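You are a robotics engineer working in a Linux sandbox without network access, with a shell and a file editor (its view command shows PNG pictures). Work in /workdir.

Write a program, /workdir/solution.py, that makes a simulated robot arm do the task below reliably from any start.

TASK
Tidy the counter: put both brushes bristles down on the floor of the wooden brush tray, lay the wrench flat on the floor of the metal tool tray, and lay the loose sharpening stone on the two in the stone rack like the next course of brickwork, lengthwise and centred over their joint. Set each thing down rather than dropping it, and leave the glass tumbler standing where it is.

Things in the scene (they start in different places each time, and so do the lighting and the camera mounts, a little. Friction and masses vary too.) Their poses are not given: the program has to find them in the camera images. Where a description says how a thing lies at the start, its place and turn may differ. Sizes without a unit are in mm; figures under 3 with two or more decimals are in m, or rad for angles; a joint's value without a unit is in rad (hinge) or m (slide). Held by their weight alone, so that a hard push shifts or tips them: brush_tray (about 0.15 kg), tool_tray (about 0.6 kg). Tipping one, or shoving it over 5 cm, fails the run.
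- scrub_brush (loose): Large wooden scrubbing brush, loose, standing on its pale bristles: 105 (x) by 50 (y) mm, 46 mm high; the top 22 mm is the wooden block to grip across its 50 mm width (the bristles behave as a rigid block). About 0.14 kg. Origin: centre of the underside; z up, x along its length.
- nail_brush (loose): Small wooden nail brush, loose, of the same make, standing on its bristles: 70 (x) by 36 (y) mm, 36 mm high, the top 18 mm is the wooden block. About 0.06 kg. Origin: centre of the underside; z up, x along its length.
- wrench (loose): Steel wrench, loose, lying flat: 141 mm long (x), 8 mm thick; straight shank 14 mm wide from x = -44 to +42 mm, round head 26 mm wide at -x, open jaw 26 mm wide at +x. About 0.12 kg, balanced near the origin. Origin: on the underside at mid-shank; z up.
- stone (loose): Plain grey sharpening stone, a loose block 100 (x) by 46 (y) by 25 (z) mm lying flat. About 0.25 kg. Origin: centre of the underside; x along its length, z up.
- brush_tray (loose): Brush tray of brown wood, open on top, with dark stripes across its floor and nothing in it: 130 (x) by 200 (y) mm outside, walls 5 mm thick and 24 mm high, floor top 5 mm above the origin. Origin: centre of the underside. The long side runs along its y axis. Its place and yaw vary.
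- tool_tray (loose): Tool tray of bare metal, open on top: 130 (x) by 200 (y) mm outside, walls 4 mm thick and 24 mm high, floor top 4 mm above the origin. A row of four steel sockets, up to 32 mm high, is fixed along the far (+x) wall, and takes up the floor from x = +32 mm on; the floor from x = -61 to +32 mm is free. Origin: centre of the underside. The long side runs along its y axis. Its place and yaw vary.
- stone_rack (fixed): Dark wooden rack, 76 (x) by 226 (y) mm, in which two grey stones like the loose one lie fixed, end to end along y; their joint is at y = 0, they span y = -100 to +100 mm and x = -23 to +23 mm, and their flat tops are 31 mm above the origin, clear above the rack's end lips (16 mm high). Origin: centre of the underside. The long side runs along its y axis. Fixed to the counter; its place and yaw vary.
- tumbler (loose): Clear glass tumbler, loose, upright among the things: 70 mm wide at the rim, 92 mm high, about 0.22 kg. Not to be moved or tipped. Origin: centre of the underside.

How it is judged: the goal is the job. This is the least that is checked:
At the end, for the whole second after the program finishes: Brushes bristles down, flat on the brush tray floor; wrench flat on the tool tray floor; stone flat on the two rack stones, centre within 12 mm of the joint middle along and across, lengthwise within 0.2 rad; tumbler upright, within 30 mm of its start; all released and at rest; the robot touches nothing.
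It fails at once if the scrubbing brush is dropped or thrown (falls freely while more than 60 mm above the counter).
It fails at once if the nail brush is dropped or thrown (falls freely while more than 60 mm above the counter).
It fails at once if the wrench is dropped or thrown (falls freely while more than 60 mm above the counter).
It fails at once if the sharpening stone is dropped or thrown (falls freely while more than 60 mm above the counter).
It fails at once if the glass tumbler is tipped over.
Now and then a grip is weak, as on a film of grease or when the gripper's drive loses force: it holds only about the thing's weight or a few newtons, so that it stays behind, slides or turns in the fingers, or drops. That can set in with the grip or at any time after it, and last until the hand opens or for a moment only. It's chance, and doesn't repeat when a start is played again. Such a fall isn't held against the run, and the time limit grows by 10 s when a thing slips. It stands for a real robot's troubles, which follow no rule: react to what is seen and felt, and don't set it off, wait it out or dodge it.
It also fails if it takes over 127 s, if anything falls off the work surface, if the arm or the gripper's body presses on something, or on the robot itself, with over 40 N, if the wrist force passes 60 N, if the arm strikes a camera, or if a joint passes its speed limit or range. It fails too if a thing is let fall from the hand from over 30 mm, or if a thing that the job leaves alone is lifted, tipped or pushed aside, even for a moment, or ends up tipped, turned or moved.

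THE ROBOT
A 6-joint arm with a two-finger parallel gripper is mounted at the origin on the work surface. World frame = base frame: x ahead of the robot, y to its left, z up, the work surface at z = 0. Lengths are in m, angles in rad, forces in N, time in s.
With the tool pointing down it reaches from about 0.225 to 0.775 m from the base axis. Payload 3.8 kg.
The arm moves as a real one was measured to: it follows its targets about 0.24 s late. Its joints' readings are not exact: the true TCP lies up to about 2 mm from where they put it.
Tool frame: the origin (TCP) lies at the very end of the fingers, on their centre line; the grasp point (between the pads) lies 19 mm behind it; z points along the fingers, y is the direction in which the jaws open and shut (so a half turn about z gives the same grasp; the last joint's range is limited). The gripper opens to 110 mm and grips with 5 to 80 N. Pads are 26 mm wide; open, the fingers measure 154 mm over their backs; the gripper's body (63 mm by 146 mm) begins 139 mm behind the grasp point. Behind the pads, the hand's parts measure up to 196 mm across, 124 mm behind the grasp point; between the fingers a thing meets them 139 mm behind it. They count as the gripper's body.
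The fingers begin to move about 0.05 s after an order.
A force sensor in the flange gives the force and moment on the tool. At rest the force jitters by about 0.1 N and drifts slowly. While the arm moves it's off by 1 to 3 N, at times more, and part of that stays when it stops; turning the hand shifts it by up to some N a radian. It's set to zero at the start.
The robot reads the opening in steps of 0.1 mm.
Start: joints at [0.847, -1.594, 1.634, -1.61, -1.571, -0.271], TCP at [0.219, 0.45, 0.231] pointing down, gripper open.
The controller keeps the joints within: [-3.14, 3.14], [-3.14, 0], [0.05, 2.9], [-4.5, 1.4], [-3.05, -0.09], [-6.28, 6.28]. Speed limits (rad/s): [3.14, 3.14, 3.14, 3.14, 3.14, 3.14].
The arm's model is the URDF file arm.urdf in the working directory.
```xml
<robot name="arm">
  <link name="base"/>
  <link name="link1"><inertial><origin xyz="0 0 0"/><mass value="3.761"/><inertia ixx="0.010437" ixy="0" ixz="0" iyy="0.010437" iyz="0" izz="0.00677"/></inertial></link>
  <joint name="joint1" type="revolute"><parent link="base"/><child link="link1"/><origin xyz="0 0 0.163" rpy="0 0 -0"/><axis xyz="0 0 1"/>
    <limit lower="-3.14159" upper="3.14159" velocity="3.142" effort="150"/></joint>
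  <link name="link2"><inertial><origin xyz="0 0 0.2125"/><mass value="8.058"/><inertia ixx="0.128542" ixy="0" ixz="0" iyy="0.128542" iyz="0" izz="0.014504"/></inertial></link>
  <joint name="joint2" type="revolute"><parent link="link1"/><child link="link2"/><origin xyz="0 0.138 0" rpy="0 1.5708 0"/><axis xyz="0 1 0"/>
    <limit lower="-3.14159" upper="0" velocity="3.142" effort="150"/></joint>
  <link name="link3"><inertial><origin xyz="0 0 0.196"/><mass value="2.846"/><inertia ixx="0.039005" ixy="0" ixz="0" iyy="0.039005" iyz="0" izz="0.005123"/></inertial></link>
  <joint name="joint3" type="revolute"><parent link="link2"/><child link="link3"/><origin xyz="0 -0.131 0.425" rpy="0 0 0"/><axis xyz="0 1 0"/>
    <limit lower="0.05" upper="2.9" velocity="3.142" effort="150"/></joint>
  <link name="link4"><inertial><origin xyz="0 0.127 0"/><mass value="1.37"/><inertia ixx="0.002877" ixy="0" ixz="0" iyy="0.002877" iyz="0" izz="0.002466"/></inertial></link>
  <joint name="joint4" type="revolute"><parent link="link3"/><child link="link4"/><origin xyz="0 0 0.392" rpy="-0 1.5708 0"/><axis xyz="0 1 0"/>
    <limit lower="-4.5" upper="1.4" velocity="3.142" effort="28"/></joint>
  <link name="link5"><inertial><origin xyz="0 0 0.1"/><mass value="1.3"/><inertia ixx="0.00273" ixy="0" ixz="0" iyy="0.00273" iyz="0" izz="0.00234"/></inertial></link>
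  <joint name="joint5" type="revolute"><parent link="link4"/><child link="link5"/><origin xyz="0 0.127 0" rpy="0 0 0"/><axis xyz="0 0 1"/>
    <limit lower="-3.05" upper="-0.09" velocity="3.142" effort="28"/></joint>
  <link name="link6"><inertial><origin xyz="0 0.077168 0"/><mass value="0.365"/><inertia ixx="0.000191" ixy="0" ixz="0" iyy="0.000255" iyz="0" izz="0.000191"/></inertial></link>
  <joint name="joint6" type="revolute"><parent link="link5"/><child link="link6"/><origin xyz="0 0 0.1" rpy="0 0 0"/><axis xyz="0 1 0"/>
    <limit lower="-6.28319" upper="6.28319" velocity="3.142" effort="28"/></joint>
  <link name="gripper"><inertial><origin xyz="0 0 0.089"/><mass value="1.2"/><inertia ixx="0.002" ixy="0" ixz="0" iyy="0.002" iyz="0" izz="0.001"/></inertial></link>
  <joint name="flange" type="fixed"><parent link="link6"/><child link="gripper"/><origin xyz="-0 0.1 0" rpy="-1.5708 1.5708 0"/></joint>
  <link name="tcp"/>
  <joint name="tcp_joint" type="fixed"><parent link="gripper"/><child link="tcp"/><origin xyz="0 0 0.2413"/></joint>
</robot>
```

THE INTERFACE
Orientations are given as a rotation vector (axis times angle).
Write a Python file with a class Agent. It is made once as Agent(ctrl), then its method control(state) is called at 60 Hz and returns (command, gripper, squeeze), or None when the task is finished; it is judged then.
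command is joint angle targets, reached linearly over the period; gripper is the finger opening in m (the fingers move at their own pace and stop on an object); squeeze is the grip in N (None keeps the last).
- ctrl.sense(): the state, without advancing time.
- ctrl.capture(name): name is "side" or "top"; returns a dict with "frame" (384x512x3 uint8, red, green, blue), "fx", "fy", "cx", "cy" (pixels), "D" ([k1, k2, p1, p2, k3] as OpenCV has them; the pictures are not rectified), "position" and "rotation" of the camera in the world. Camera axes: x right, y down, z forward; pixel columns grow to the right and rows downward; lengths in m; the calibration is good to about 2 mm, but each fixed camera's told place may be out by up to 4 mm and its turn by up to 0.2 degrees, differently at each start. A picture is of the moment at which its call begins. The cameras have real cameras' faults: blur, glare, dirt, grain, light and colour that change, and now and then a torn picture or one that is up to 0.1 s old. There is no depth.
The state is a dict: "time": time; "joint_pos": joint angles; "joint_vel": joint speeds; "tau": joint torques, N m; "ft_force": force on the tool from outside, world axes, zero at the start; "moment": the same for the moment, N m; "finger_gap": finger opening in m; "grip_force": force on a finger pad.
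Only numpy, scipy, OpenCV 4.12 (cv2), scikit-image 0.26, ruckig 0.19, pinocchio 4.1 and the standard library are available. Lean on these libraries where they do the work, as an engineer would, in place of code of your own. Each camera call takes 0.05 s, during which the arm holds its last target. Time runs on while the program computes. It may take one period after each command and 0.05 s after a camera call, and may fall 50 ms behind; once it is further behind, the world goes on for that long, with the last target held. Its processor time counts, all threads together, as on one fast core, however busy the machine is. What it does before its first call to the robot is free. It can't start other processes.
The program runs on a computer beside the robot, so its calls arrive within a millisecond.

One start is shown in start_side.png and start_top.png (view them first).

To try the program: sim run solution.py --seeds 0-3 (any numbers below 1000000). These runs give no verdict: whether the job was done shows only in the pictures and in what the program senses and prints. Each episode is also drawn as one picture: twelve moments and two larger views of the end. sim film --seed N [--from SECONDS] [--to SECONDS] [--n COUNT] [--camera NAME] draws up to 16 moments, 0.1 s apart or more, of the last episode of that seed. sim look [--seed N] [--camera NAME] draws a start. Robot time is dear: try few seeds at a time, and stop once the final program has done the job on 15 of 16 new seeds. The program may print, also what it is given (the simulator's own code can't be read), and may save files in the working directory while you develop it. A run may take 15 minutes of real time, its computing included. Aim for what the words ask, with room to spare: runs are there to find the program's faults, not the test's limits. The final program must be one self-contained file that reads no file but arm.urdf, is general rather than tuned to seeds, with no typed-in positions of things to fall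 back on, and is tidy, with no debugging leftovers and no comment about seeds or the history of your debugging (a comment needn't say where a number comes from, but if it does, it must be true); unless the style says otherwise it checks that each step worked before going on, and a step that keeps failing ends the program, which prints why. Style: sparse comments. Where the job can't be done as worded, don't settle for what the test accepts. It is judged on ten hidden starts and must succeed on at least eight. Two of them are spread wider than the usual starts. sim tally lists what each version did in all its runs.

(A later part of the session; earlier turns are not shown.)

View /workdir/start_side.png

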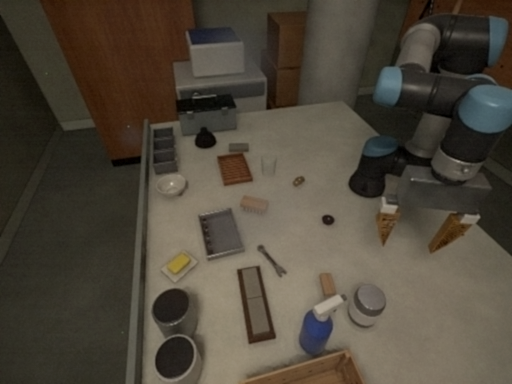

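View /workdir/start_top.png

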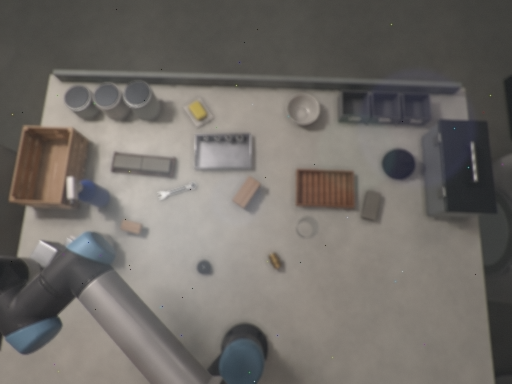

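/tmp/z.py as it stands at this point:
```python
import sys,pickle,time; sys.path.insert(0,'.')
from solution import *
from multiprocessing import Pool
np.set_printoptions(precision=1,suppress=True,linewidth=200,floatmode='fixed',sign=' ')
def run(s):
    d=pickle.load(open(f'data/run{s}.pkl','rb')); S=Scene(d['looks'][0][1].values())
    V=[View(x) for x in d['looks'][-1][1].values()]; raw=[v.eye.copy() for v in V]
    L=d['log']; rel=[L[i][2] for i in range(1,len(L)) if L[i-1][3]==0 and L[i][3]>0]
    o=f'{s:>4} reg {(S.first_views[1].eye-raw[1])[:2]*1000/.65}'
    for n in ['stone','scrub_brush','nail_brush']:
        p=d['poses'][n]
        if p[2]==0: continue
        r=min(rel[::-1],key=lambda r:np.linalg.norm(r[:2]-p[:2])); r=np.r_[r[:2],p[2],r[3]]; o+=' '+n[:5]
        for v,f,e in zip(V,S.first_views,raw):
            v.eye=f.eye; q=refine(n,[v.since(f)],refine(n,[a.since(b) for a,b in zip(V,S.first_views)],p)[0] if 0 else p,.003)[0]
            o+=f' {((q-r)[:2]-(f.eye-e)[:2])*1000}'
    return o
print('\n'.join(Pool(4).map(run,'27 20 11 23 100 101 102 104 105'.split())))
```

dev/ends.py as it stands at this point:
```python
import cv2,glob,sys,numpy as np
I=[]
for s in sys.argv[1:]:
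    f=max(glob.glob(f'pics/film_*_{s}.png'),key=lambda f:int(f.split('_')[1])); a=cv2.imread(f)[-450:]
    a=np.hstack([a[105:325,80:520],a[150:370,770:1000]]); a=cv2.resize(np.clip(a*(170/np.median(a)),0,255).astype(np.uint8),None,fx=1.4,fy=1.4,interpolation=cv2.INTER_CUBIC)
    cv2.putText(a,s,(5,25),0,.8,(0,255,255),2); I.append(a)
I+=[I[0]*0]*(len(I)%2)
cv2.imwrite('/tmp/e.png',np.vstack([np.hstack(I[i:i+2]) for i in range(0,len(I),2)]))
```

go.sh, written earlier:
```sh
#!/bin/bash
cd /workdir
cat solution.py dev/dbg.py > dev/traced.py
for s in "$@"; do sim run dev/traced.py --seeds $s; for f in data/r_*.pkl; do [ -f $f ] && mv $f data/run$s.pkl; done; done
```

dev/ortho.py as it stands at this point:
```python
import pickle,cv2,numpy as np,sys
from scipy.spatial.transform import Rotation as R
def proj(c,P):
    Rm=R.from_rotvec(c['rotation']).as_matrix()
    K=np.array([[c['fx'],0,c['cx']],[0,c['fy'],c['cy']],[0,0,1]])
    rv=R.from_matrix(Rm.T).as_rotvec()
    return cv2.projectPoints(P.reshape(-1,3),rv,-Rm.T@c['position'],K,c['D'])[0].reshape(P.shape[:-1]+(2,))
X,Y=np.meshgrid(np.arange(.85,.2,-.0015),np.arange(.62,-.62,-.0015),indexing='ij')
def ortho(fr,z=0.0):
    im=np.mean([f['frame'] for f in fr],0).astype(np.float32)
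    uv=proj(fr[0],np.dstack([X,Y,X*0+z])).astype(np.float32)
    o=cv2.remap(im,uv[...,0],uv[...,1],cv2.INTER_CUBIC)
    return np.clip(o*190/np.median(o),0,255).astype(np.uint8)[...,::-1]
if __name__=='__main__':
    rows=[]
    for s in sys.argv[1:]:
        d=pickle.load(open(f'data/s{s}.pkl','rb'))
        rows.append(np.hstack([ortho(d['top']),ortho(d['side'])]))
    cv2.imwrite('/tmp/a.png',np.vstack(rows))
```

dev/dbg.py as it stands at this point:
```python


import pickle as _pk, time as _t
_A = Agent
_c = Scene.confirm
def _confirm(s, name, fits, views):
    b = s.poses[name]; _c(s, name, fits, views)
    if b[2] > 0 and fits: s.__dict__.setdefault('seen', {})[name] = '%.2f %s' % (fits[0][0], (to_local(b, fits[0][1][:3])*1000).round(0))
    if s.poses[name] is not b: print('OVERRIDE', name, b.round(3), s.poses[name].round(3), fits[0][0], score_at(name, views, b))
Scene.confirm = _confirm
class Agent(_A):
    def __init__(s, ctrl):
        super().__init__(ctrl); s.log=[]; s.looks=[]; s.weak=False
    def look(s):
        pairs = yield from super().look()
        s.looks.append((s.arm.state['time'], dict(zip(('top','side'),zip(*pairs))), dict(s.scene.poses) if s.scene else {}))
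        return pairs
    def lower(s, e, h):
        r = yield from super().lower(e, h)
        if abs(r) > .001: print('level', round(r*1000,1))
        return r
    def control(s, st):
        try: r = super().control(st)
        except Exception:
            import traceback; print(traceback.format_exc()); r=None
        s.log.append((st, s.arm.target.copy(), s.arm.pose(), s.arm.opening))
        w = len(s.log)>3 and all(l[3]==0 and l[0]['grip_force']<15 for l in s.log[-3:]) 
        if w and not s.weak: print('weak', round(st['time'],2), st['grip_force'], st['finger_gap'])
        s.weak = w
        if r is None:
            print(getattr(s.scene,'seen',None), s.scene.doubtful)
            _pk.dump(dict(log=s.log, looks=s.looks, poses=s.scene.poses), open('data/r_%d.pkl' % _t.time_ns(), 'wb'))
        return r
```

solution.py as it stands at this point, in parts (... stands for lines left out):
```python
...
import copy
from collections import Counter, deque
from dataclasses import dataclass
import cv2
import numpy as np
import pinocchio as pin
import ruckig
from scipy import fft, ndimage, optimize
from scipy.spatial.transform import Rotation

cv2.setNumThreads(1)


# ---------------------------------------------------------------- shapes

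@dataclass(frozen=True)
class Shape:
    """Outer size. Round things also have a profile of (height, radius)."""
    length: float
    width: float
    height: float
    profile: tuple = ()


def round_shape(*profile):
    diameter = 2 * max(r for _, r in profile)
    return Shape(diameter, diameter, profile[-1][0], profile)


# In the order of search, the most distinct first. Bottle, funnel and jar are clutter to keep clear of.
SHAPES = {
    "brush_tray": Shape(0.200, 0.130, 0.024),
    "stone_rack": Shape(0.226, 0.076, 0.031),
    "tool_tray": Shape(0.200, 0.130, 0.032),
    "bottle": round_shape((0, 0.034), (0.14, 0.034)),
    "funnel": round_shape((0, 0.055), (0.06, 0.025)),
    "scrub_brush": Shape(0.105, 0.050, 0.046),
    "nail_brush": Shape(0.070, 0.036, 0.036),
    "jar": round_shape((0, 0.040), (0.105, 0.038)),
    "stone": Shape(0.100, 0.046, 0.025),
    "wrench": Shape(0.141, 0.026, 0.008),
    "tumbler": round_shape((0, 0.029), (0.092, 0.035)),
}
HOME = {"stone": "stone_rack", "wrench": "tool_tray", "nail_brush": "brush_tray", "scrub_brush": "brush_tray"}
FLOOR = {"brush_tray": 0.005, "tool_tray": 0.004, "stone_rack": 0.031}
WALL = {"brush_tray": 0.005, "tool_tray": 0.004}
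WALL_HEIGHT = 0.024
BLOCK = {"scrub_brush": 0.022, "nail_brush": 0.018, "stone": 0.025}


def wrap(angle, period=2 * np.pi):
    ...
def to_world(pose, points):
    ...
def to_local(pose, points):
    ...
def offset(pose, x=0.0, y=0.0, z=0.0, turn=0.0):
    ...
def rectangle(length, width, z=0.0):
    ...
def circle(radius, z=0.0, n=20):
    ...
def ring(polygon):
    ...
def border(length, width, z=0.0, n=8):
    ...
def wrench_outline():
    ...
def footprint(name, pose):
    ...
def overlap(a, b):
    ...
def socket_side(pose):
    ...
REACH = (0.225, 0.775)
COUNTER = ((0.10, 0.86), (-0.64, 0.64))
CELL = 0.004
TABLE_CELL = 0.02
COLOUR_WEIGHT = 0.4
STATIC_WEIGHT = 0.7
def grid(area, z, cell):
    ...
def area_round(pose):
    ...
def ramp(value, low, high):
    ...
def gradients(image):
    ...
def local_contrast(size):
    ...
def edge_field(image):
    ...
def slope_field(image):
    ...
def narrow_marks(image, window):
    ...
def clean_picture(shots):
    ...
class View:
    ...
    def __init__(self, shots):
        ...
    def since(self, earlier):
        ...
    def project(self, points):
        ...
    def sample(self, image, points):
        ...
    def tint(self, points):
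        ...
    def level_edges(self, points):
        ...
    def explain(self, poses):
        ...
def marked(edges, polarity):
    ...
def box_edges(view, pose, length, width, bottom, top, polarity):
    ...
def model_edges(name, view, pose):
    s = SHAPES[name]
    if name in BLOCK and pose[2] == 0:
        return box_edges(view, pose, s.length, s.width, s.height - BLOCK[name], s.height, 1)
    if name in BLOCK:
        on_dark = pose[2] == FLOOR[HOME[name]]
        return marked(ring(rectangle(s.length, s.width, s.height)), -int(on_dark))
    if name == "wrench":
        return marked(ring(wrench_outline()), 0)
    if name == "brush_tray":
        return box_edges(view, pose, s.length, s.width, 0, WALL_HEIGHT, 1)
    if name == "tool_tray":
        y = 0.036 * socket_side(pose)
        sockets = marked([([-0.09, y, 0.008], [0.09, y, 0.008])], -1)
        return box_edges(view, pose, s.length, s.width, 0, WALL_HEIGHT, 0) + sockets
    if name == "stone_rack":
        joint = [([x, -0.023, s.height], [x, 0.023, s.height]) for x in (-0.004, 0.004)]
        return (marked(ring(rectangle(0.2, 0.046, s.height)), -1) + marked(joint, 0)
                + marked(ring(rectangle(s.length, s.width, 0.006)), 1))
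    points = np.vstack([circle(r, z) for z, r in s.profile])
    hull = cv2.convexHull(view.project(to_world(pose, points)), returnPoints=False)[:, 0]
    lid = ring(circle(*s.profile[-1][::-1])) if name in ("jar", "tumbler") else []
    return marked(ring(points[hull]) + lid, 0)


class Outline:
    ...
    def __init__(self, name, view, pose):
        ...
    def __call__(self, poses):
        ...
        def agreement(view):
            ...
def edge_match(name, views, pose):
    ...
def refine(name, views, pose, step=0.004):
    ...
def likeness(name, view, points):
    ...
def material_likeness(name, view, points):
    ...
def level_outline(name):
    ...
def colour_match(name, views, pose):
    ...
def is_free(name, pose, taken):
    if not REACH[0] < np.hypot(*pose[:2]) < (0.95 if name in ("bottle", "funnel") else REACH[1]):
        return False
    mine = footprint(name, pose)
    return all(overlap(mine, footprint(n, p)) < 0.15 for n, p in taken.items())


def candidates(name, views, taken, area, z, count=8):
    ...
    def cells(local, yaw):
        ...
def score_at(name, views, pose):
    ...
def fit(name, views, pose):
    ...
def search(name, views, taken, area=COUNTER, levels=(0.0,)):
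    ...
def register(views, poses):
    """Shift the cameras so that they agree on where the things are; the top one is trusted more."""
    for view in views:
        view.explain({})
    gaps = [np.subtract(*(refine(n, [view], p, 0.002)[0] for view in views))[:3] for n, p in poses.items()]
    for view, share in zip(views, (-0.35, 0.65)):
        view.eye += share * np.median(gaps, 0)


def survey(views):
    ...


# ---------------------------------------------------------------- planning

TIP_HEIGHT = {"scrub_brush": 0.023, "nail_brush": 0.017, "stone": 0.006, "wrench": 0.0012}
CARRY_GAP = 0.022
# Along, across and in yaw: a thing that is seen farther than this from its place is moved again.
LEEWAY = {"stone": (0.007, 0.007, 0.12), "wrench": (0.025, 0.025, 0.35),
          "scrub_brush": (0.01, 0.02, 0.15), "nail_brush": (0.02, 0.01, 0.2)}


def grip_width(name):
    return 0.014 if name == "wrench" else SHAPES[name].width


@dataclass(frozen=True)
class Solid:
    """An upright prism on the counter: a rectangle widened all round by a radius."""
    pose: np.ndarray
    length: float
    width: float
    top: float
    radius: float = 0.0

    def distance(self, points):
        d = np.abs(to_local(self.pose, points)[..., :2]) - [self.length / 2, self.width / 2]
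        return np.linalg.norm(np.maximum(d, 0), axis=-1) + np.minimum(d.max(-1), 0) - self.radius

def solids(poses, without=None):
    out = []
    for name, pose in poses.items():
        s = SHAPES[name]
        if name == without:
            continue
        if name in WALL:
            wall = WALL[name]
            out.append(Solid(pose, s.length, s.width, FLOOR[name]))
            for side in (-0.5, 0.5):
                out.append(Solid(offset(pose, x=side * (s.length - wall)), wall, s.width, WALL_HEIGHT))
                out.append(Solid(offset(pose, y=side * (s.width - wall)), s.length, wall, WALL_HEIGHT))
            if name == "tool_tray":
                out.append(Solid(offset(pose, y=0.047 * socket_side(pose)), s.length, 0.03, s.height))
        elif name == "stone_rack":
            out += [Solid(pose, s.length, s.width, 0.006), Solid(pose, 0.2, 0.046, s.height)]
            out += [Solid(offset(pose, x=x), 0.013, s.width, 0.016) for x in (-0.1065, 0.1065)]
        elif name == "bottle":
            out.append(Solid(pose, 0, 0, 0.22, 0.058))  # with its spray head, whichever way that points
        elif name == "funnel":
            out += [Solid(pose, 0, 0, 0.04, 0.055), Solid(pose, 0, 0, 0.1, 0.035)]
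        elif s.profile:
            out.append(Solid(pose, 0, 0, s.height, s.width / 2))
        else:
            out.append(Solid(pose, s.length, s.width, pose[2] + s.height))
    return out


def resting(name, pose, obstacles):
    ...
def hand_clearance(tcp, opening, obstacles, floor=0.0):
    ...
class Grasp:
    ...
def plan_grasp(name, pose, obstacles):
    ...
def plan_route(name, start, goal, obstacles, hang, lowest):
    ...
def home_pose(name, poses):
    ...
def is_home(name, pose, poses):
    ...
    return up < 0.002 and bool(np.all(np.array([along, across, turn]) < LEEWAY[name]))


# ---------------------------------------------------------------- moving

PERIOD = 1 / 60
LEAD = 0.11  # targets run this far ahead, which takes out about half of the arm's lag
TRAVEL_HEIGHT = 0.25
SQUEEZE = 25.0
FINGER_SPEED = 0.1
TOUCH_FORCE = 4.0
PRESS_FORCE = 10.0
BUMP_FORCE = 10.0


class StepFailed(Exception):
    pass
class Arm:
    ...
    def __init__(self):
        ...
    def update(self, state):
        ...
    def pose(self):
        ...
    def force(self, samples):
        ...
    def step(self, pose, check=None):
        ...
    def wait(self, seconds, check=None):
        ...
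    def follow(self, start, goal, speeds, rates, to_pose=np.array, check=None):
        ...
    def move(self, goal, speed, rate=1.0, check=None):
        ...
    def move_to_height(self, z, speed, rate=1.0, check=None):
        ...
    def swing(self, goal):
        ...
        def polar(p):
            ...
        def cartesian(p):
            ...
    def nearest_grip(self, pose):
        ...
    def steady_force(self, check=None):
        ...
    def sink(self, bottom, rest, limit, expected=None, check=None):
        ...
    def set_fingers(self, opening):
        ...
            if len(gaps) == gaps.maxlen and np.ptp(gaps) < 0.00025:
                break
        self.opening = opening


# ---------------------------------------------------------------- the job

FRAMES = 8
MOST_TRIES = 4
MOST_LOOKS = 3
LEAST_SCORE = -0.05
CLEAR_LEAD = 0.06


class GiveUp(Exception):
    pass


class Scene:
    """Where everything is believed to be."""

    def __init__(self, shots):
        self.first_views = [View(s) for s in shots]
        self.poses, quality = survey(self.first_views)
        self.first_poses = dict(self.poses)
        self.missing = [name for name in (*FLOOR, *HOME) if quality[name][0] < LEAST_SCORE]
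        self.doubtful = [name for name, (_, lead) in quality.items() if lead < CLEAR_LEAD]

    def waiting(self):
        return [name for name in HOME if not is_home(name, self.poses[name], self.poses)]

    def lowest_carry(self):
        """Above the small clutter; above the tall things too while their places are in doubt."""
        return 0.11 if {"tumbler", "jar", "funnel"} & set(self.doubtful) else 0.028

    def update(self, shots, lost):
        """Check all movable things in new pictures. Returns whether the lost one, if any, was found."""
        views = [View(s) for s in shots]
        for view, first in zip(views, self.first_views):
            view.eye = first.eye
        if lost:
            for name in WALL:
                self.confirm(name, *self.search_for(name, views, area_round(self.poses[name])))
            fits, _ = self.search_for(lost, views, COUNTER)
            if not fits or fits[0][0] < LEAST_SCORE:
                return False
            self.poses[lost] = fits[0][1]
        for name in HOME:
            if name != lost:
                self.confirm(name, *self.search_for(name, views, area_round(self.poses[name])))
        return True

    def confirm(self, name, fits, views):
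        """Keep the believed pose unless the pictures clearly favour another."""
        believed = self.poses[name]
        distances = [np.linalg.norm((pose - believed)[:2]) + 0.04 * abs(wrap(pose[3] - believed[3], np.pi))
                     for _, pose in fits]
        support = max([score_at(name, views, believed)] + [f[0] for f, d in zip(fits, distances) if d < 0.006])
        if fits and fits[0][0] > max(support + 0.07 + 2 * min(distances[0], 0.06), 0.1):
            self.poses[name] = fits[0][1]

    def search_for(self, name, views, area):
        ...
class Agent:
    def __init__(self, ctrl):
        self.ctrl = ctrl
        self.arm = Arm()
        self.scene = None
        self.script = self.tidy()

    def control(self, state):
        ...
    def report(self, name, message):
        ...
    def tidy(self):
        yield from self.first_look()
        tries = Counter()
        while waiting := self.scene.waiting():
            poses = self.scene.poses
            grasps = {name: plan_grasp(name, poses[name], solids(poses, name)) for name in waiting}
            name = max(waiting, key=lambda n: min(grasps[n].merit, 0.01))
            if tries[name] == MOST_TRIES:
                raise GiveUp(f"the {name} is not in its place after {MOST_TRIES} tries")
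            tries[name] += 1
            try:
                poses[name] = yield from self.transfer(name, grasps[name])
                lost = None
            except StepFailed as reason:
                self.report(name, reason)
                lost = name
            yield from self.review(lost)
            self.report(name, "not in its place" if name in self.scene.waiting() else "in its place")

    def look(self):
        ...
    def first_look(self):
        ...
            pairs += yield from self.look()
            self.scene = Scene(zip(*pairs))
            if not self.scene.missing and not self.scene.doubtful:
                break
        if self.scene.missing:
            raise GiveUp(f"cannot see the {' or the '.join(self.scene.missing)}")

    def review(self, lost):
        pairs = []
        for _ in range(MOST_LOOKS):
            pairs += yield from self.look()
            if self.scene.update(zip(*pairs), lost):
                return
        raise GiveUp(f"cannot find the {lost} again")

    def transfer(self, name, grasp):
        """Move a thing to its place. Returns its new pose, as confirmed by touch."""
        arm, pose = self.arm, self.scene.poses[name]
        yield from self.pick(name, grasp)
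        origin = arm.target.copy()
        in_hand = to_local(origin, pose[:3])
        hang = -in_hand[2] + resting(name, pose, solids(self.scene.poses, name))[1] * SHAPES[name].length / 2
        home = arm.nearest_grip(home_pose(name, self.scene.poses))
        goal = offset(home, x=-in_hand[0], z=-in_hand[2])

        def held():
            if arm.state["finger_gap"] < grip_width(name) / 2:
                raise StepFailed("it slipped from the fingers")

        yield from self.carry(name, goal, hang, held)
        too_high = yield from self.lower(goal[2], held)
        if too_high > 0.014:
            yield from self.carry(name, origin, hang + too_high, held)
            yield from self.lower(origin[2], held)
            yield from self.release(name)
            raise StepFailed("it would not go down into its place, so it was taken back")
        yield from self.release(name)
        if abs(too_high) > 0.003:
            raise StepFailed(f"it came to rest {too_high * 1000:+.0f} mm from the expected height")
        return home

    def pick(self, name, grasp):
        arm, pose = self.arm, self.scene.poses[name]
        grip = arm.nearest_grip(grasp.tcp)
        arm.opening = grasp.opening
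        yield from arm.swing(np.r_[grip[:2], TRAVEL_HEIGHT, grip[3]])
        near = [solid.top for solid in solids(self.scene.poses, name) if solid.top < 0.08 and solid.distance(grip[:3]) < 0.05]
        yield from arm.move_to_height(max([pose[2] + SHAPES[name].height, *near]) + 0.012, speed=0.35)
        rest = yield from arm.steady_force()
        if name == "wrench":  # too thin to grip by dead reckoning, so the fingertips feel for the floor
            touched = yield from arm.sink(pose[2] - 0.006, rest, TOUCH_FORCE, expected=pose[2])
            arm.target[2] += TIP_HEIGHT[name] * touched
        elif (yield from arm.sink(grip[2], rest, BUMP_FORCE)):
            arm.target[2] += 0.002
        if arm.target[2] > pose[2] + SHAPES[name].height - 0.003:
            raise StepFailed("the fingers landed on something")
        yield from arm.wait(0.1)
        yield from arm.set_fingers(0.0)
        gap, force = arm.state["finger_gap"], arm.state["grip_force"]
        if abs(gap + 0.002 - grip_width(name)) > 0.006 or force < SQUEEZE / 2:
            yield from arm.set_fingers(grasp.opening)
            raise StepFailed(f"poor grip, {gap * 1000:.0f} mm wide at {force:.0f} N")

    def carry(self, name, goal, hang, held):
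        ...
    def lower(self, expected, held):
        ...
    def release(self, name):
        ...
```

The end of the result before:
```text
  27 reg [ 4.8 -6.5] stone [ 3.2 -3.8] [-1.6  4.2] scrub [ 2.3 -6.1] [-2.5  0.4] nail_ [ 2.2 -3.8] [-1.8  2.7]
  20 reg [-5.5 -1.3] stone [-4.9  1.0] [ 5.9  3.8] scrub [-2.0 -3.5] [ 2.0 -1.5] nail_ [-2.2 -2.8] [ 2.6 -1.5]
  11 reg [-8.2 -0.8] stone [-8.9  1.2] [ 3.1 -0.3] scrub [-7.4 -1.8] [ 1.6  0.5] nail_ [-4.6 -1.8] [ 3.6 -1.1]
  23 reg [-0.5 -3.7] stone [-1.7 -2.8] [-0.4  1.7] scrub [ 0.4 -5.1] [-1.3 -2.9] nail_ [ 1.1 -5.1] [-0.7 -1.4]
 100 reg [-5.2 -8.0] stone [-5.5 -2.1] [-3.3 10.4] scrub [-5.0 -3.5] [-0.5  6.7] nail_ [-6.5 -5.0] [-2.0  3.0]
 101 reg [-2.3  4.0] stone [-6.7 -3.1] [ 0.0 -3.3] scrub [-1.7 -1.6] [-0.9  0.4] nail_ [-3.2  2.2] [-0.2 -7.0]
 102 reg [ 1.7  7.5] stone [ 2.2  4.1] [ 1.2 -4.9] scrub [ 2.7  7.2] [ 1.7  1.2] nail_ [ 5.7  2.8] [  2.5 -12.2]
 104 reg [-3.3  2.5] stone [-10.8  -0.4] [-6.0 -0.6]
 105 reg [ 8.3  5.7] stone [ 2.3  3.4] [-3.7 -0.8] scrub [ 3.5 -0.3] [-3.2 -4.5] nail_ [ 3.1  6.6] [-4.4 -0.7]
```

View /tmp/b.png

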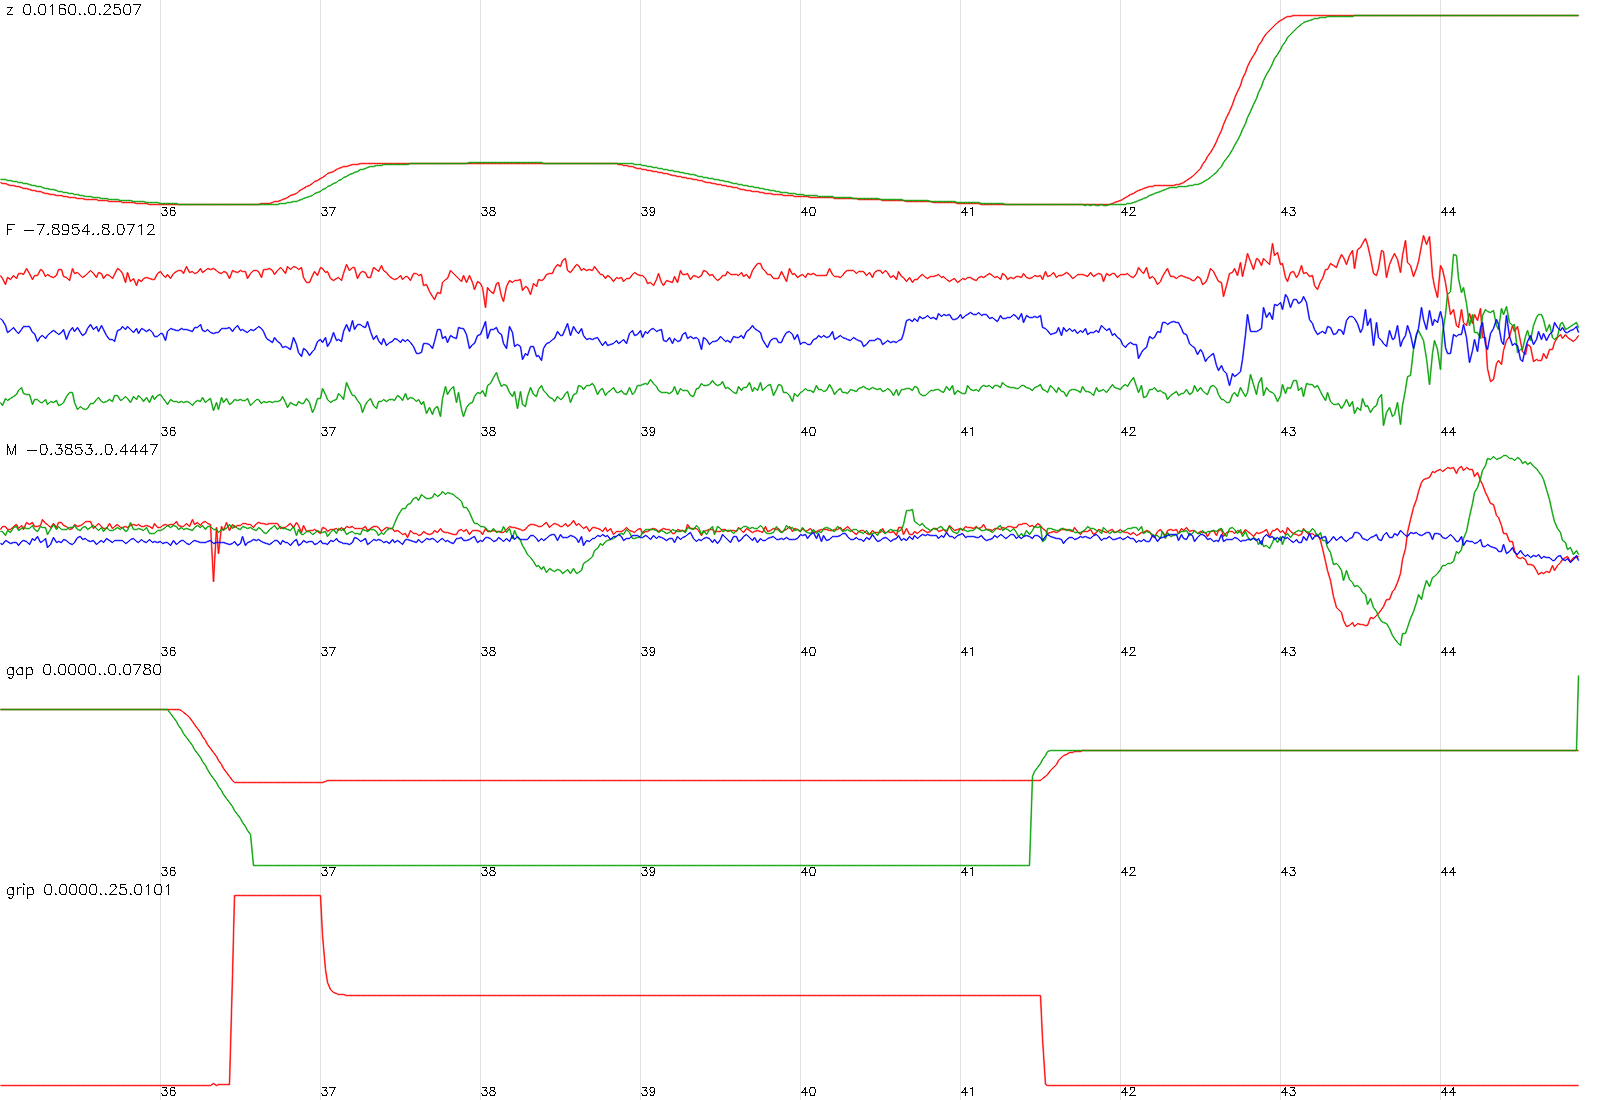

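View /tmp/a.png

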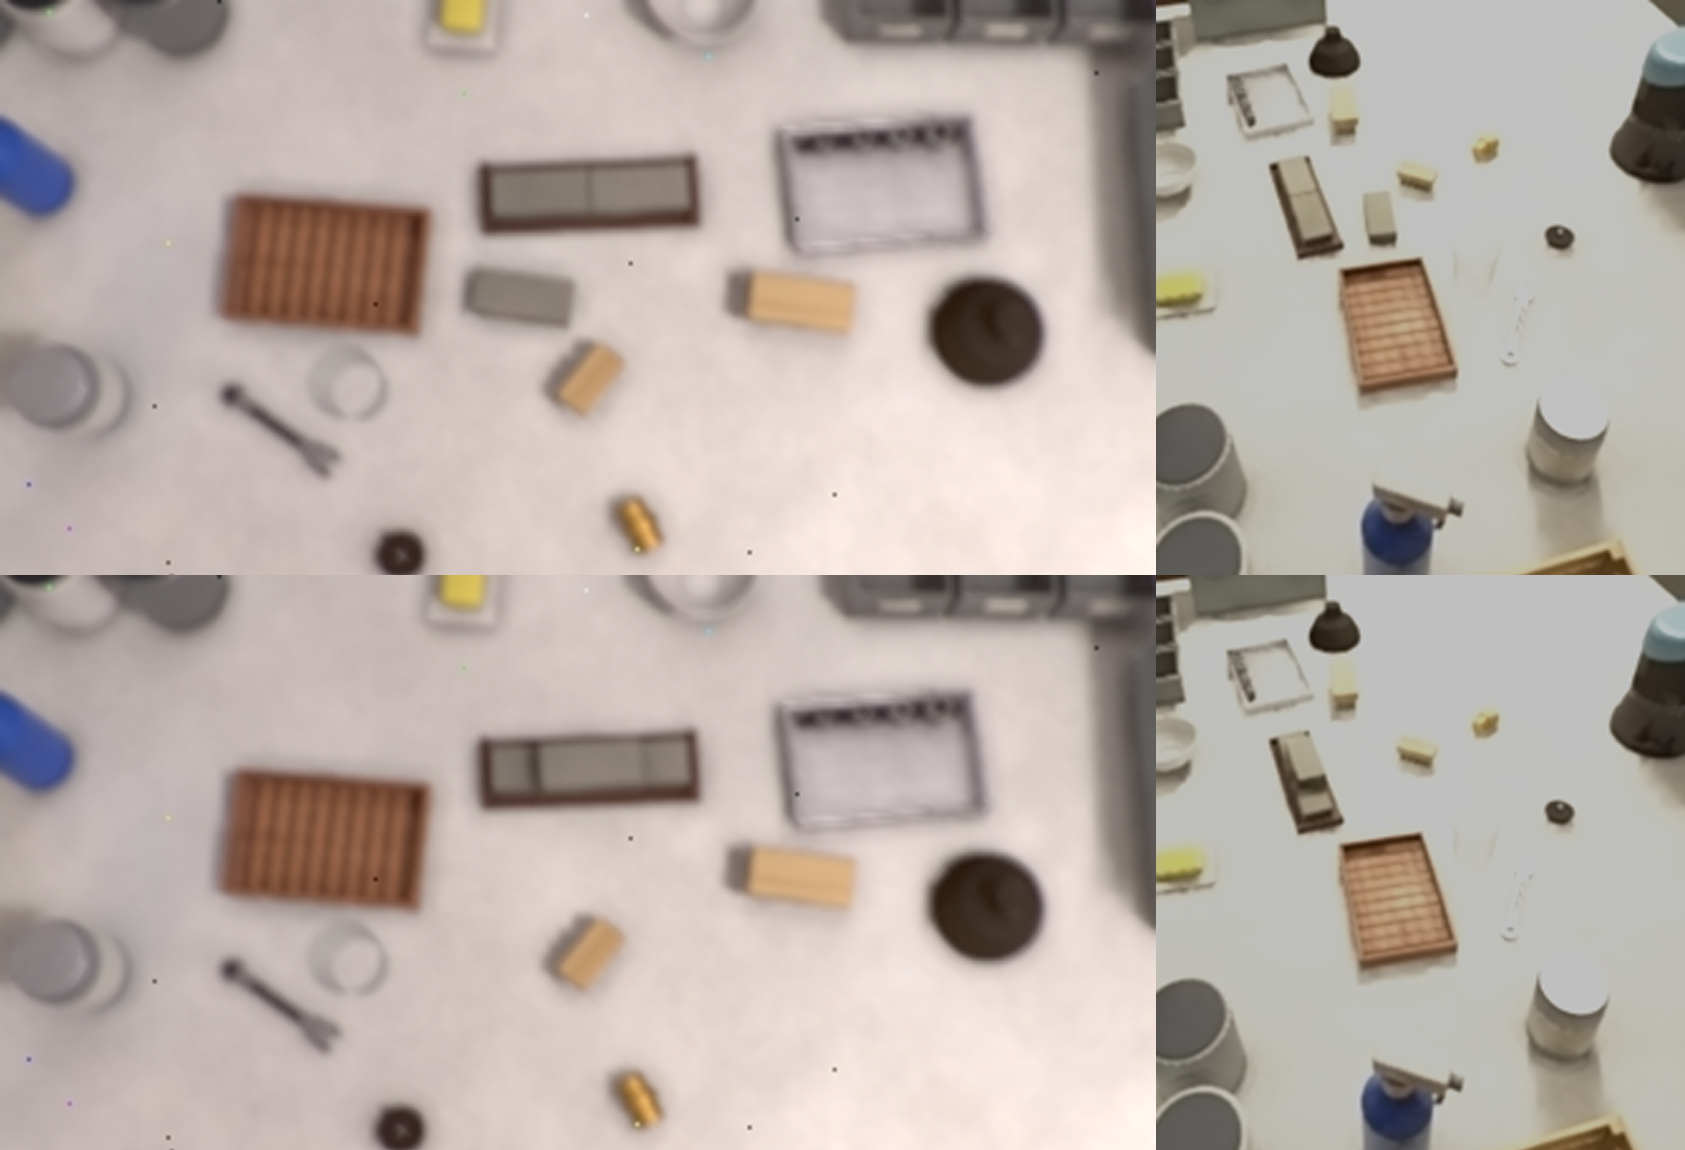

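```bash
cd /workdir; python - <<'E'
s=open('solution.py').read()
s=s.replace('''    """Shift the cameras so that they agree on where the things are; the top one is trusted more."""''','''    """Shift the cameras to meet halfway on where the things are."""''').replace("(-0.35, 0.65)","(-0.5, 0.5)")
s=s.replace('''    "stone": Shape(0.100, 0.046, 0.025),
''','''    "bowl": round_shape((0, 0.028), (0.05, 0.053)),
    "stone": Shape(0.100, 0.046, 0.025),
''').replace('Bottle, funnel and jar are','Bottle, funnel, jar and bowl are').replace('in ("jar", "tumbler") else','in ("jar", "bowl", "tumbler") else').replace('name in ("bottle", "funnel") else REACH','name in ("bottle", "funnel", "bowl") else REACH')
open('solution.py','w').write(s)
E
cat > /tmp/z.py <<'E'
import sys,pickle,time; sys.path.insert(0,'.')
from solution import *
from multiprocessing import Pool
def run(s):
    d=pickle.load(open(f'data/s{s}.pkl','rb')); V=[View(d['top']),View(d['side'])]; P,Q=survey(V); o=[]
    for n,R,H in [('bowl',np.arange(.046,.064,.003),np.arange(.036,.07,.004)),('jar',np.arange(.034,.045,.002),np.arange(.09,.13,.004))]:
        old=SHAPES[n]; best=[]
        for r in R:
            for h in H:
                SHAPES[n]=round_shape(old.profile[0],(h,r)); best.append((refine(n,V,P[n])[1],r,h))
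        SHAPES[n]=old; o+=list(max(best))
    return np.r_[s,P['bowl'][:2],Q['bowl'],o]
np.set_printoptions(precision=3,suppress=True,linewidth=200)
A=np.array(Pool(4).map(run,range(36))); print(A); print(np.median(A,0))
E
OMP_NUM_THREADS=1 python /tmp/z.py
```

```text
[[ 0.     0.776 -0.123  0.21   0.022  0.395  0.058  0.048  0.408  0.038  0.114]
 [ 1.     0.832 -0.213  0.265  0.047  0.401  0.058  0.052  0.341  0.036  0.11 ]
 [ 2.     0.831 -0.189  0.222  0.032  0.323  0.058  0.056  0.36   0.036  0.122]
 [ 3.     0.817 -0.075  0.222  0.035  0.334  0.058  0.048  0.43   0.038  0.11 ]
 [ 4.     0.844 -0.36   0.187  0.025  0.228  0.052  0.068  0.39   0.036  0.114]
 [ 5.     0.793 -0.205  0.208  0.028  0.37   0.058  0.048  0.309  0.036  0.114]
 [ 6.     0.846 -0.364  0.189  0.019  0.23   0.058  0.068  0.266  0.038  0.106]
 [ 7.     0.793 -0.158  0.298  0.102  0.403  0.058  0.048  0.354  0.036  0.11 ]
 [ 8.     0.778 -0.166  0.251  0.07   0.393  0.058  0.052  0.33   0.036  0.11 ]
 [ 9.     0.814 -0.18   0.226  0.018  0.352  0.058  0.048  0.311  0.036  0.11 ]
 [10.     0.797 -0.146  0.241  0.042  0.368  0.058  0.048  0.273  0.034  0.114]
 [11.     0.846 -0.367  0.186  0.013  0.219  0.046  0.064  0.418  0.036  0.114]
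 [12.     0.8   -0.12   0.35   0.178  0.425  0.058  0.048  0.325  0.038  0.11 ]
 [13.     0.826 -0.124  0.198  0.011  0.332  0.058  0.048  0.384  0.038  0.114]
 [14.     0.791 -0.124  0.36   0.148  0.416  0.058  0.048  0.343  0.036  0.11 ]
 [15.     0.735 -0.217  0.367  0.175  0.425  0.055  0.052  0.333  0.036  0.114]
 [16.     0.723 -0.25   0.297  0.13   0.413  0.058  0.048  0.3    0.038  0.11 ]
 [17.     0.827  0.358  0.19   0.002  0.323  0.049  0.048  0.371  0.036  0.11 ]
 [18.     0.846 -0.356  0.217  0.049  0.253  0.052  0.068  0.33   0.036  0.114]
 [19.     0.776 -0.169  0.314  0.116  0.393  0.058  0.048  0.288  0.042  0.09 ]
 [20.     0.826 -0.069  0.223  0.021  0.403  0.058  0.052  0.363  0.036  0.11 ]
 [21.     0.822 -0.12   0.256  0.05   0.304  0.055  0.048  0.378  0.036  0.114]
 [22.     0.782 -0.146  0.297  0.146  0.418  0.058  0.048  0.351  0.036  0.114]
 [23.     0.814 -0.168  0.305  0.092  0.388  0.055  0.048  0.37   0.038  0.114]
 [24.     0.794 -0.194  0.206  0.027  0.315  0.058  0.056  0.409  0.042  0.102]
 [25.     0.816 -0.207  0.239  0.044  0.38   0.064  0.052  0.307  0.036  0.106]
 [26.     0.824 -0.17   0.202  0.011  0.339  0.058  0.048  0.249  0.038  0.106]
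 [27.     0.772 -0.124  0.326  0.121  0.447  0.058  0.052  0.359  0.036  0.114]
 [28.     0.784 -0.093  0.365  0.171  0.431  0.058  0.052  0.284  0.036  0.11 ]
 [29.     0.763 -0.145  0.241  0.095  0.364  0.058  0.052  0.378  0.036  0.114]
 [30.     0.787 -0.129  0.372  0.187  0.466  0.058  0.048  0.316  0.038  0.106]
 [31.     0.847 -0.37   0.185  0.026  0.215  0.058  0.064  0.245  0.038  0.114]
 [32.     0.777 -0.199  0.218  0.018  0.347  0.058  0.048  0.356  0.038  0.114]
 [33.     0.82  -0.217  0.297  0.087  0.429  0.058  0.048  0.38   0.036  0.114]
 [34.     0.811 -0.182  0.272  0.062  0.329  0.055  0.044  0.281  0.036  0.106]
 [35.     0.817 -0.161  0.231  0.014  0.297  0.058  0.052  0.351  0.036  0.118]]
[17.5    0.812 -0.169  0.24   0.045  0.369  0.058  0.048  0.347  0.036  0.112]
```

```bash
cd /workdir; python - <<'E'
s=open('solution.py').read()
s=s.replace('''    "bowl": round_shape((0, 0.028), (0.05, 0.053)),
''','').replace('''(0.092, 0.035)),
''','''(0.092, 0.035)),
    "bowl": round_shape((0, 0.028), (0.05, 0.058)),
''').replace("(0.105, 0.038)","(0.112, 0.037)").replace("0.22, 0.058))","0.225, 0.058))").replace("TRAVEL_HEIGHT = 0.25","TRAVEL_HEIGHT = 0.26")
s=s.replace('''HOME = {"stone": "stone_rack", "wrench": "tool_tray", "nail_brush": "brush_tray", "scrub_brush": "brush_tray"}''',
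'''# The stone, which needs most care, goes last: by then the cameras are calibrated to the arm.
HOME = {"nail_brush": "brush_tray", "wrench": "tool_tray", "scrub_brush": "brush_tray", "stone": "stone_rack"}''')
s=s.replace('"stone": (0.007, 0.007, 0.12)','"stone": (0.006, 0.006, 0.12)')
s=s.replace("if lead < CLEAR_LEAD]\n","if lead < CLEAR_LEAD and name != \"bowl\"]\n        self.offset_covariance = 0.004 ** 2 * np.eye(2)\n")
s=s.replace("return 0.11 if","return 0.115 if").replace("else 0.028\n","else 0.035\n")
a=s.index("    def update(self, shots, lost)"); b=s.index("    def confirm")
s=s[:a]+'''    def update(self, shots, moved, placing):
        """Check all movable things in new pictures. Returns whether the one just moved is accounted for."""
        views = [View(s) for s in shots]
        for view, first in zip(views, self.first_views):
            view.eye = first.eye
        if placing:
            self.poses[moved] = placing.pose
            fits, scored_in = self.search_for(moved, views, area_round(placing.pose))
            self.confirm(moved, fits, scored_in)
            self.calibrate(moved, placing, fits)
        else:
            for name in WALL:
                self.confirm(name, *self.search_for(name, views, COUNTER))
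            fits, _ = self.search_for(moved, views, COUNTER)
            if not fits or fits[0][0] < LEAST_SCORE:
                return False
            self.poses[moved] = fits[0][1]
        for name in HOME:
            if name != moved:
                self.confirm(name, *self.search_for(name, views, area_round(self.poses[name])))
        return True

    def calibrate(self, name, placing, fits):
        """Kalman step for the cameras' offset from the arm, from where a thing was put and where it is seen.

        The fingers centre a thing across its length; along it, the offset also spoiled the grip.
        """
        seen = [pose for score, pose in fits if score > 0.1 and pose[2] == placing.pose[2]
                and np.linalg.norm((pose - placing.pose)[:2]) < 0.02]
        if not seen:
            return
        picked, along, across = (np.array([np.cos(a), np.sin(a)])
                                 for a in (placing.picked_yaw, placing.pose[3], placing.pose[3] + np.pi / 2))
        effect = np.array([along - picked, across])
        noise = np.diag([0.01, 0.003] if name == "wrench" else [0.004, 0.0015]) ** 2
        prior = self.offset_covariance + 0.001 ** 2 * np.eye(2)
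        gain = prior @ effect.T @ np.linalg.inv(effect @ prior @ effect.T + noise)
        shift = np.r_[gain @ to_local(placing.pose, seen[0][:3])[:2], 0, 0]
        self.offset_covariance = prior - gain @ effect @ prior
        self.poses[name] = seen[0]
        for poses in (self.poses, self.first_poses):
            poses.update({n: pose - shift for n, pose in poses.items()})
        for view in self.first_views:
            view.eye -= shift[:3]

'''+s[b:]
s=s.replace('''class Scene:''','''@dataclass(frozen=True)
class Placing:
    """Where the arm set a thing down, and the hand's yaw when it took it up."""
    pose: np.ndarray
    picked_yaw: float


class Scene:''')
s=s.replace('''            tries[name] += 1
            try:
                poses[name] = yield from self.transfer(name, grasps[name])
                lost = None
            except StepFailed as reason:
                self.report(name, reason)
                lost = name
            yield from self.review(lost)
''','''            if self.arm.state["time"] > self.deadline - TIME_FOR_A_TRY:
                raise GiveUp(f"no time is left to move the {name}")
            tries[name] += 1
            placing = None
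            try:
                placing = yield from self.transfer(name, grasps[name])
            except StepFailed as reason:
                self.report(name, reason)
            yield from self.review(name, placing)
''').replace("def review(self, lost)","def review(self, name, placing)").replace("update(zip(*pairs), lost)","update(zip(*pairs), name, placing)").replace("find the {lost} again","find the {name} again")
s=s.replace("        self.scene = None\n","        self.scene = None\n        self.deadline = TIME_LIMIT\n").replace("FRAMES = 8\n","TIME_LIMIT = 127.0\nTIME_FOR_A_SLIP = 10.0\nTIME_FOR_A_TRY = 15.0\nFRAMES = 8\n")
s=s.replace('''                raise StepFailed("it slipped from''','''                self.deadline += TIME_FOR_A_SLIP
                raise StepFailed("it slipped from''')
a=s.index("        yield from self.carry(name, goal"); b=s.index("    def pick")
s=s[:a]+'''        lift, *route = self.route(name, goal, hang)
        yield from arm.move(lift, speed=0.12, rate=0.5, check=held)
        if regrip and arm.state["grip_force"] < FIRM_GRIP:
            yield from self.lower(origin[2], held)
            yield from self.release(name)
            raise StepFailed("the grip went weak, so it was put down again")
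        yield from self.carry(route, held)
        too_high = yield from self.lower(goal[2], held)
        if too_high > 0.014:
            yield from self.carry(self.route(name, origin, hang + too_high), held)
            yield from self.lower(origin[2], held)
            yield from self.release(name)
            raise StepFailed("it would not go down into its place, so it was taken back")
        yield from self.release(name)
        if abs(too_high) > 0.003:
            raise StepFailed(f"it came to rest {too_high * 1000:+.0f} mm from the expected height")
        return Placing(home, origin[3])

'''+s[b:]
a=s.index("    def carry"); b=s.index("    def lower")
s=s[:a]+'''    def route(self, name, goal, hang):
        obstacles = solids(self.scene.poses, name)
        return plan_route(name, self.arm.target, goal, obstacles, hang, self.scene.lowest_carry())

    def carry(self, route, held):
        for point in route:
            yield from self.arm.move(point, speed=0.25, rate=0.6, check=held)

'''+s[b:]
s=s.replace("if regrip and arm","if arm").replace("force < SQUEEZE / 2:","force < FIRM_GRIP:").replace("SQUEEZE = 25.0\n","SQUEEZE = 25.0\nFIRM_GRIP = 0.75 * SQUEEZE\n")
s=s.replace("Returns its new pose, as confirmed by touch.","Returns the placing, if touch confirms it.")
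open('solution.py','w').write(s)
s=open('dev/dbg.py').read()
s=s.replace("dict(zip(('top','side'),zip(*pairs)))","{k:[dict(v[0],frame=clean_picture(v).astype(np.float16))]*3 for k,v in zip(('top','side'),zip(*pairs))} if 0 else dict(zip(('top','side'),zip(*pairs)))")
s=s.replace("{k:[dict(v[0],frame=clean_picture(v).astype(np.float16))]*3 for k,v in zip(('top','side'),zip(*pairs))} if 0 else ","")
s=s.replace("looks=s.looks,","looks=[(t,{k:[dict(v[0],frame=clean_picture(v).astype(np.float16))]*3 for k,v in sh.items()},p) for t,sh,p in s.looks],")
s+='''
_k = Scene.calibrate
def _cal(s, name, placing, fits):
    e = s.first_views[0].eye.copy(); _k(s, name, placing, fits)
    print('   cal', name, 'score %.2f' % fits[0][0], 'resid', (to_local(placing.pose, fits[0][1][:3])*1000).round(0), 'shift', ((e-s.first_views[0].eye)[:2]*1000).round(1))
Scene.calibrate = _cal
'''
s=s.replace("    if b[2] > 0 and fits: s.__dict__.setdefault('seen', {})[name] = '%.2f %s' % (fits[0][0], (to_local(b, fits[0][1][:3])*1000).round(0))\n","").replace("getattr(s.scene,'seen',None), ","")
open('dev/dbg.py','w').write(s)
E
sed -i 's/^for s in/for s in/; s/--seeds $s;/--seeds $s 2>\&1 | grep -v -e drawn -e "^1 run" -e printed: -e "s, .*: in its place" | cut -c1-250;/' dev/go.sh
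dev/go.sh 103 104 106 107 108 109; python dev/ends.py 103 104 106 107 108 109
```

View /tmp/e.png

```text
seed 103: ran (82.03 s, 7.38 s of it while the program computed)
  peaks (forces smoothed over 0.04 s; joint_speed as a share of its limit): {'wrist_N': 8.97, 'joint_speed': 0.48}
    OVERRIDE nail_brush [ 0.636 -0.383  0.005 -3.162] [ 0.632 -0.373  0.005 -0.014] 0.44707742 0.0982406
       cal nail_brush score 0.45 resid [ 5. -9.  0.] shift [0.1 8.3]
       cal wrench score 0.10 resid [-2. -0.  0.] shift [0. 0.]
       cal scrub_brush score 0.35 resid [3. 4. 0.] shift [-2.9  0.9]
       cal stone score 0.22 resid [-4. -0.  0.] shift [ 0.3 -0.6]
    Done: everything is in its place.
    ['tumbler']
seed 104: ran (106.77 s, 7.69 s of it while the program computed)
  peaks (forces smoothed over 0.04 s; joint_speed as a share of its limit): {'wrist_N': 7.84, 'joint_speed': 0.49}
    weak 8.41 10.214239060878754 0.034980000000000004
    level -6.0
    13.1 s, nail_brush: the grip went weak, so it was put down again.
    15.9 s, nail_brush: not in its place.
    weak 22.66 10.345940440893173 0.034980000000000004
    level -6.0
    26.8 s, nail_brush: the grip went weak, so it was put down again.
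    29.6 s, nail_brush: not in its place.
       cal nail_brush score 0.52 resid [ 0. -0.  0.] shift [-0.   0.4]
    OVERRIDE wrench [ 6.100e-01 -3.390e-01  4.000e-03 -4.625e+00] [ 0.607 -0.345  0.004  1.663] 0.2668428 0.14400697
       cal wrench score 0.27 resid [-6.  3.  0.] shift [-2.1 -0.1]
    OVERRIDE stone [ 0.615 -0.038  0.031 -4.661] [ 0.609 -0.039  0.031  1.614] 0.24347083 0.11559721
       cal stone score 0.24 resid [-1.  7.  0.] shift [-4.9  0.4]
    74.6 s, stone: not in its place.
       cal stone score 0.20 resid [-0. -2.  0.] shift [ 1.1 -0. ]
    OVERRIDE scrub_brush [ 0.547  0.259  0.005 -4.79 ] [0.546 0.252 0.005 1.488] 0.4937357 0.31669217
       cal scrub_brush score 0.49 resid [-7.  0.  0.] shift [-0.2  0.1]
    Done: everything is in its place.
    []
seed 106: ran (66.66 s, 5.38 s of it while the program computed)
  peaks (forces smoothed over 0.04 s; joint_speed as a share of its limit): {'wrist_N': 9.04, 'joint_speed': 0.58}
       cal nail_brush score 0.60 resid [-2. -2.  0.] shift [0.5 1.6]
       cal wrench score 0.15 resid [-4.  1.  0.] shift [-0.4  0.1]
       cal scrub_brush score 0.56 resid [-0. -2.  0.] shift [ 1.1 -0.2]
       cal stone score 0.21 resid [1. 4. 0.] shift [-1.8 -0.1]
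    Done: everything is in its place.
    []
seed 107: ran (63.44 s, 5.09 s of it while the program computed)
  peaks (forces smoothed over 0.04 s; joint_speed as a share of its limit): {'wrist_N': 8.27, 'joint_speed': 0.57}
       cal wrench score 0.17 resid [-1. -2.  0.] shift [ 1.2 -0.1]
       cal scrub_brush score 0.57 resid [2. 3. 0.] shift [-2.   0.5]
       cal stone score 0.16 resid [ 4. -2.  0.] shift [1.1 1.2]
       cal nail_brush score 0.37 resid [-4. -2.  0.] shift [-0.1 -1.4]
    Done: everything is in its place.
    []
seed 108: ran (65.05 s, 5.52 s of it while the program computed)
  peaks (forces smoothed over 0.04 s; joint_speed as a share of its limit): {'wrist_N': 8.66, 'joint_speed': 0.48}
       cal nail_brush score 0.45 resid [ 1. -5.  0.] shift [-0.2  4. ]
       cal wrench score 0.30 resid [-1. -1.  0.] shift [-0.4 -0. ]
       cal scrub_brush score 0.53 resid [-1.  2.  0.] shift [1.1 0.2]
       cal stone score 0.23 resid [0. 1. 0.] shift [ 0.3 -0.1]
    Done: everything is in its place.
    []
seed 109: ran (80.33 s, 6.62 s of it while the program computed)
  peaks (forces smoothed over 0.04 s; joint_speed as a share of its limit): {'wrist_N': 8.49, 'joint_speed': 0.48}
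    OVERRIDE nail_brush [ 0.636 -0.317  0.005 -3.194] [ 0.631 -0.312  0.005  3.143] 0.33810237 0.20825848
       cal nail_brush score 0.34 resid [ 6. -4.  0.] shift [-0.8  3.9]
       cal wrench score 0.28 resid [ 1. -0.  0.] shift [-0.3 -0. ]
       cal scrub_brush score 0.48 resid [-1. -3.  0.] shift [-1.9 -0. ]
    OVERRIDE stone [ 0.531  0.374  0.031 -1.627] [0.528 0.365 0.031 1.484] 0.26154593 -0.19634342
       cal stone score 0.26 resid [ 9. -2.  0.] shift [-0.7 -2.2]
    63.5 s, stone: not in its place.
       cal stone score 0.25 resid [ 0. -0.  0.] shift [-0.2 -0. ]
    Done: everything is in its place.
    []
```

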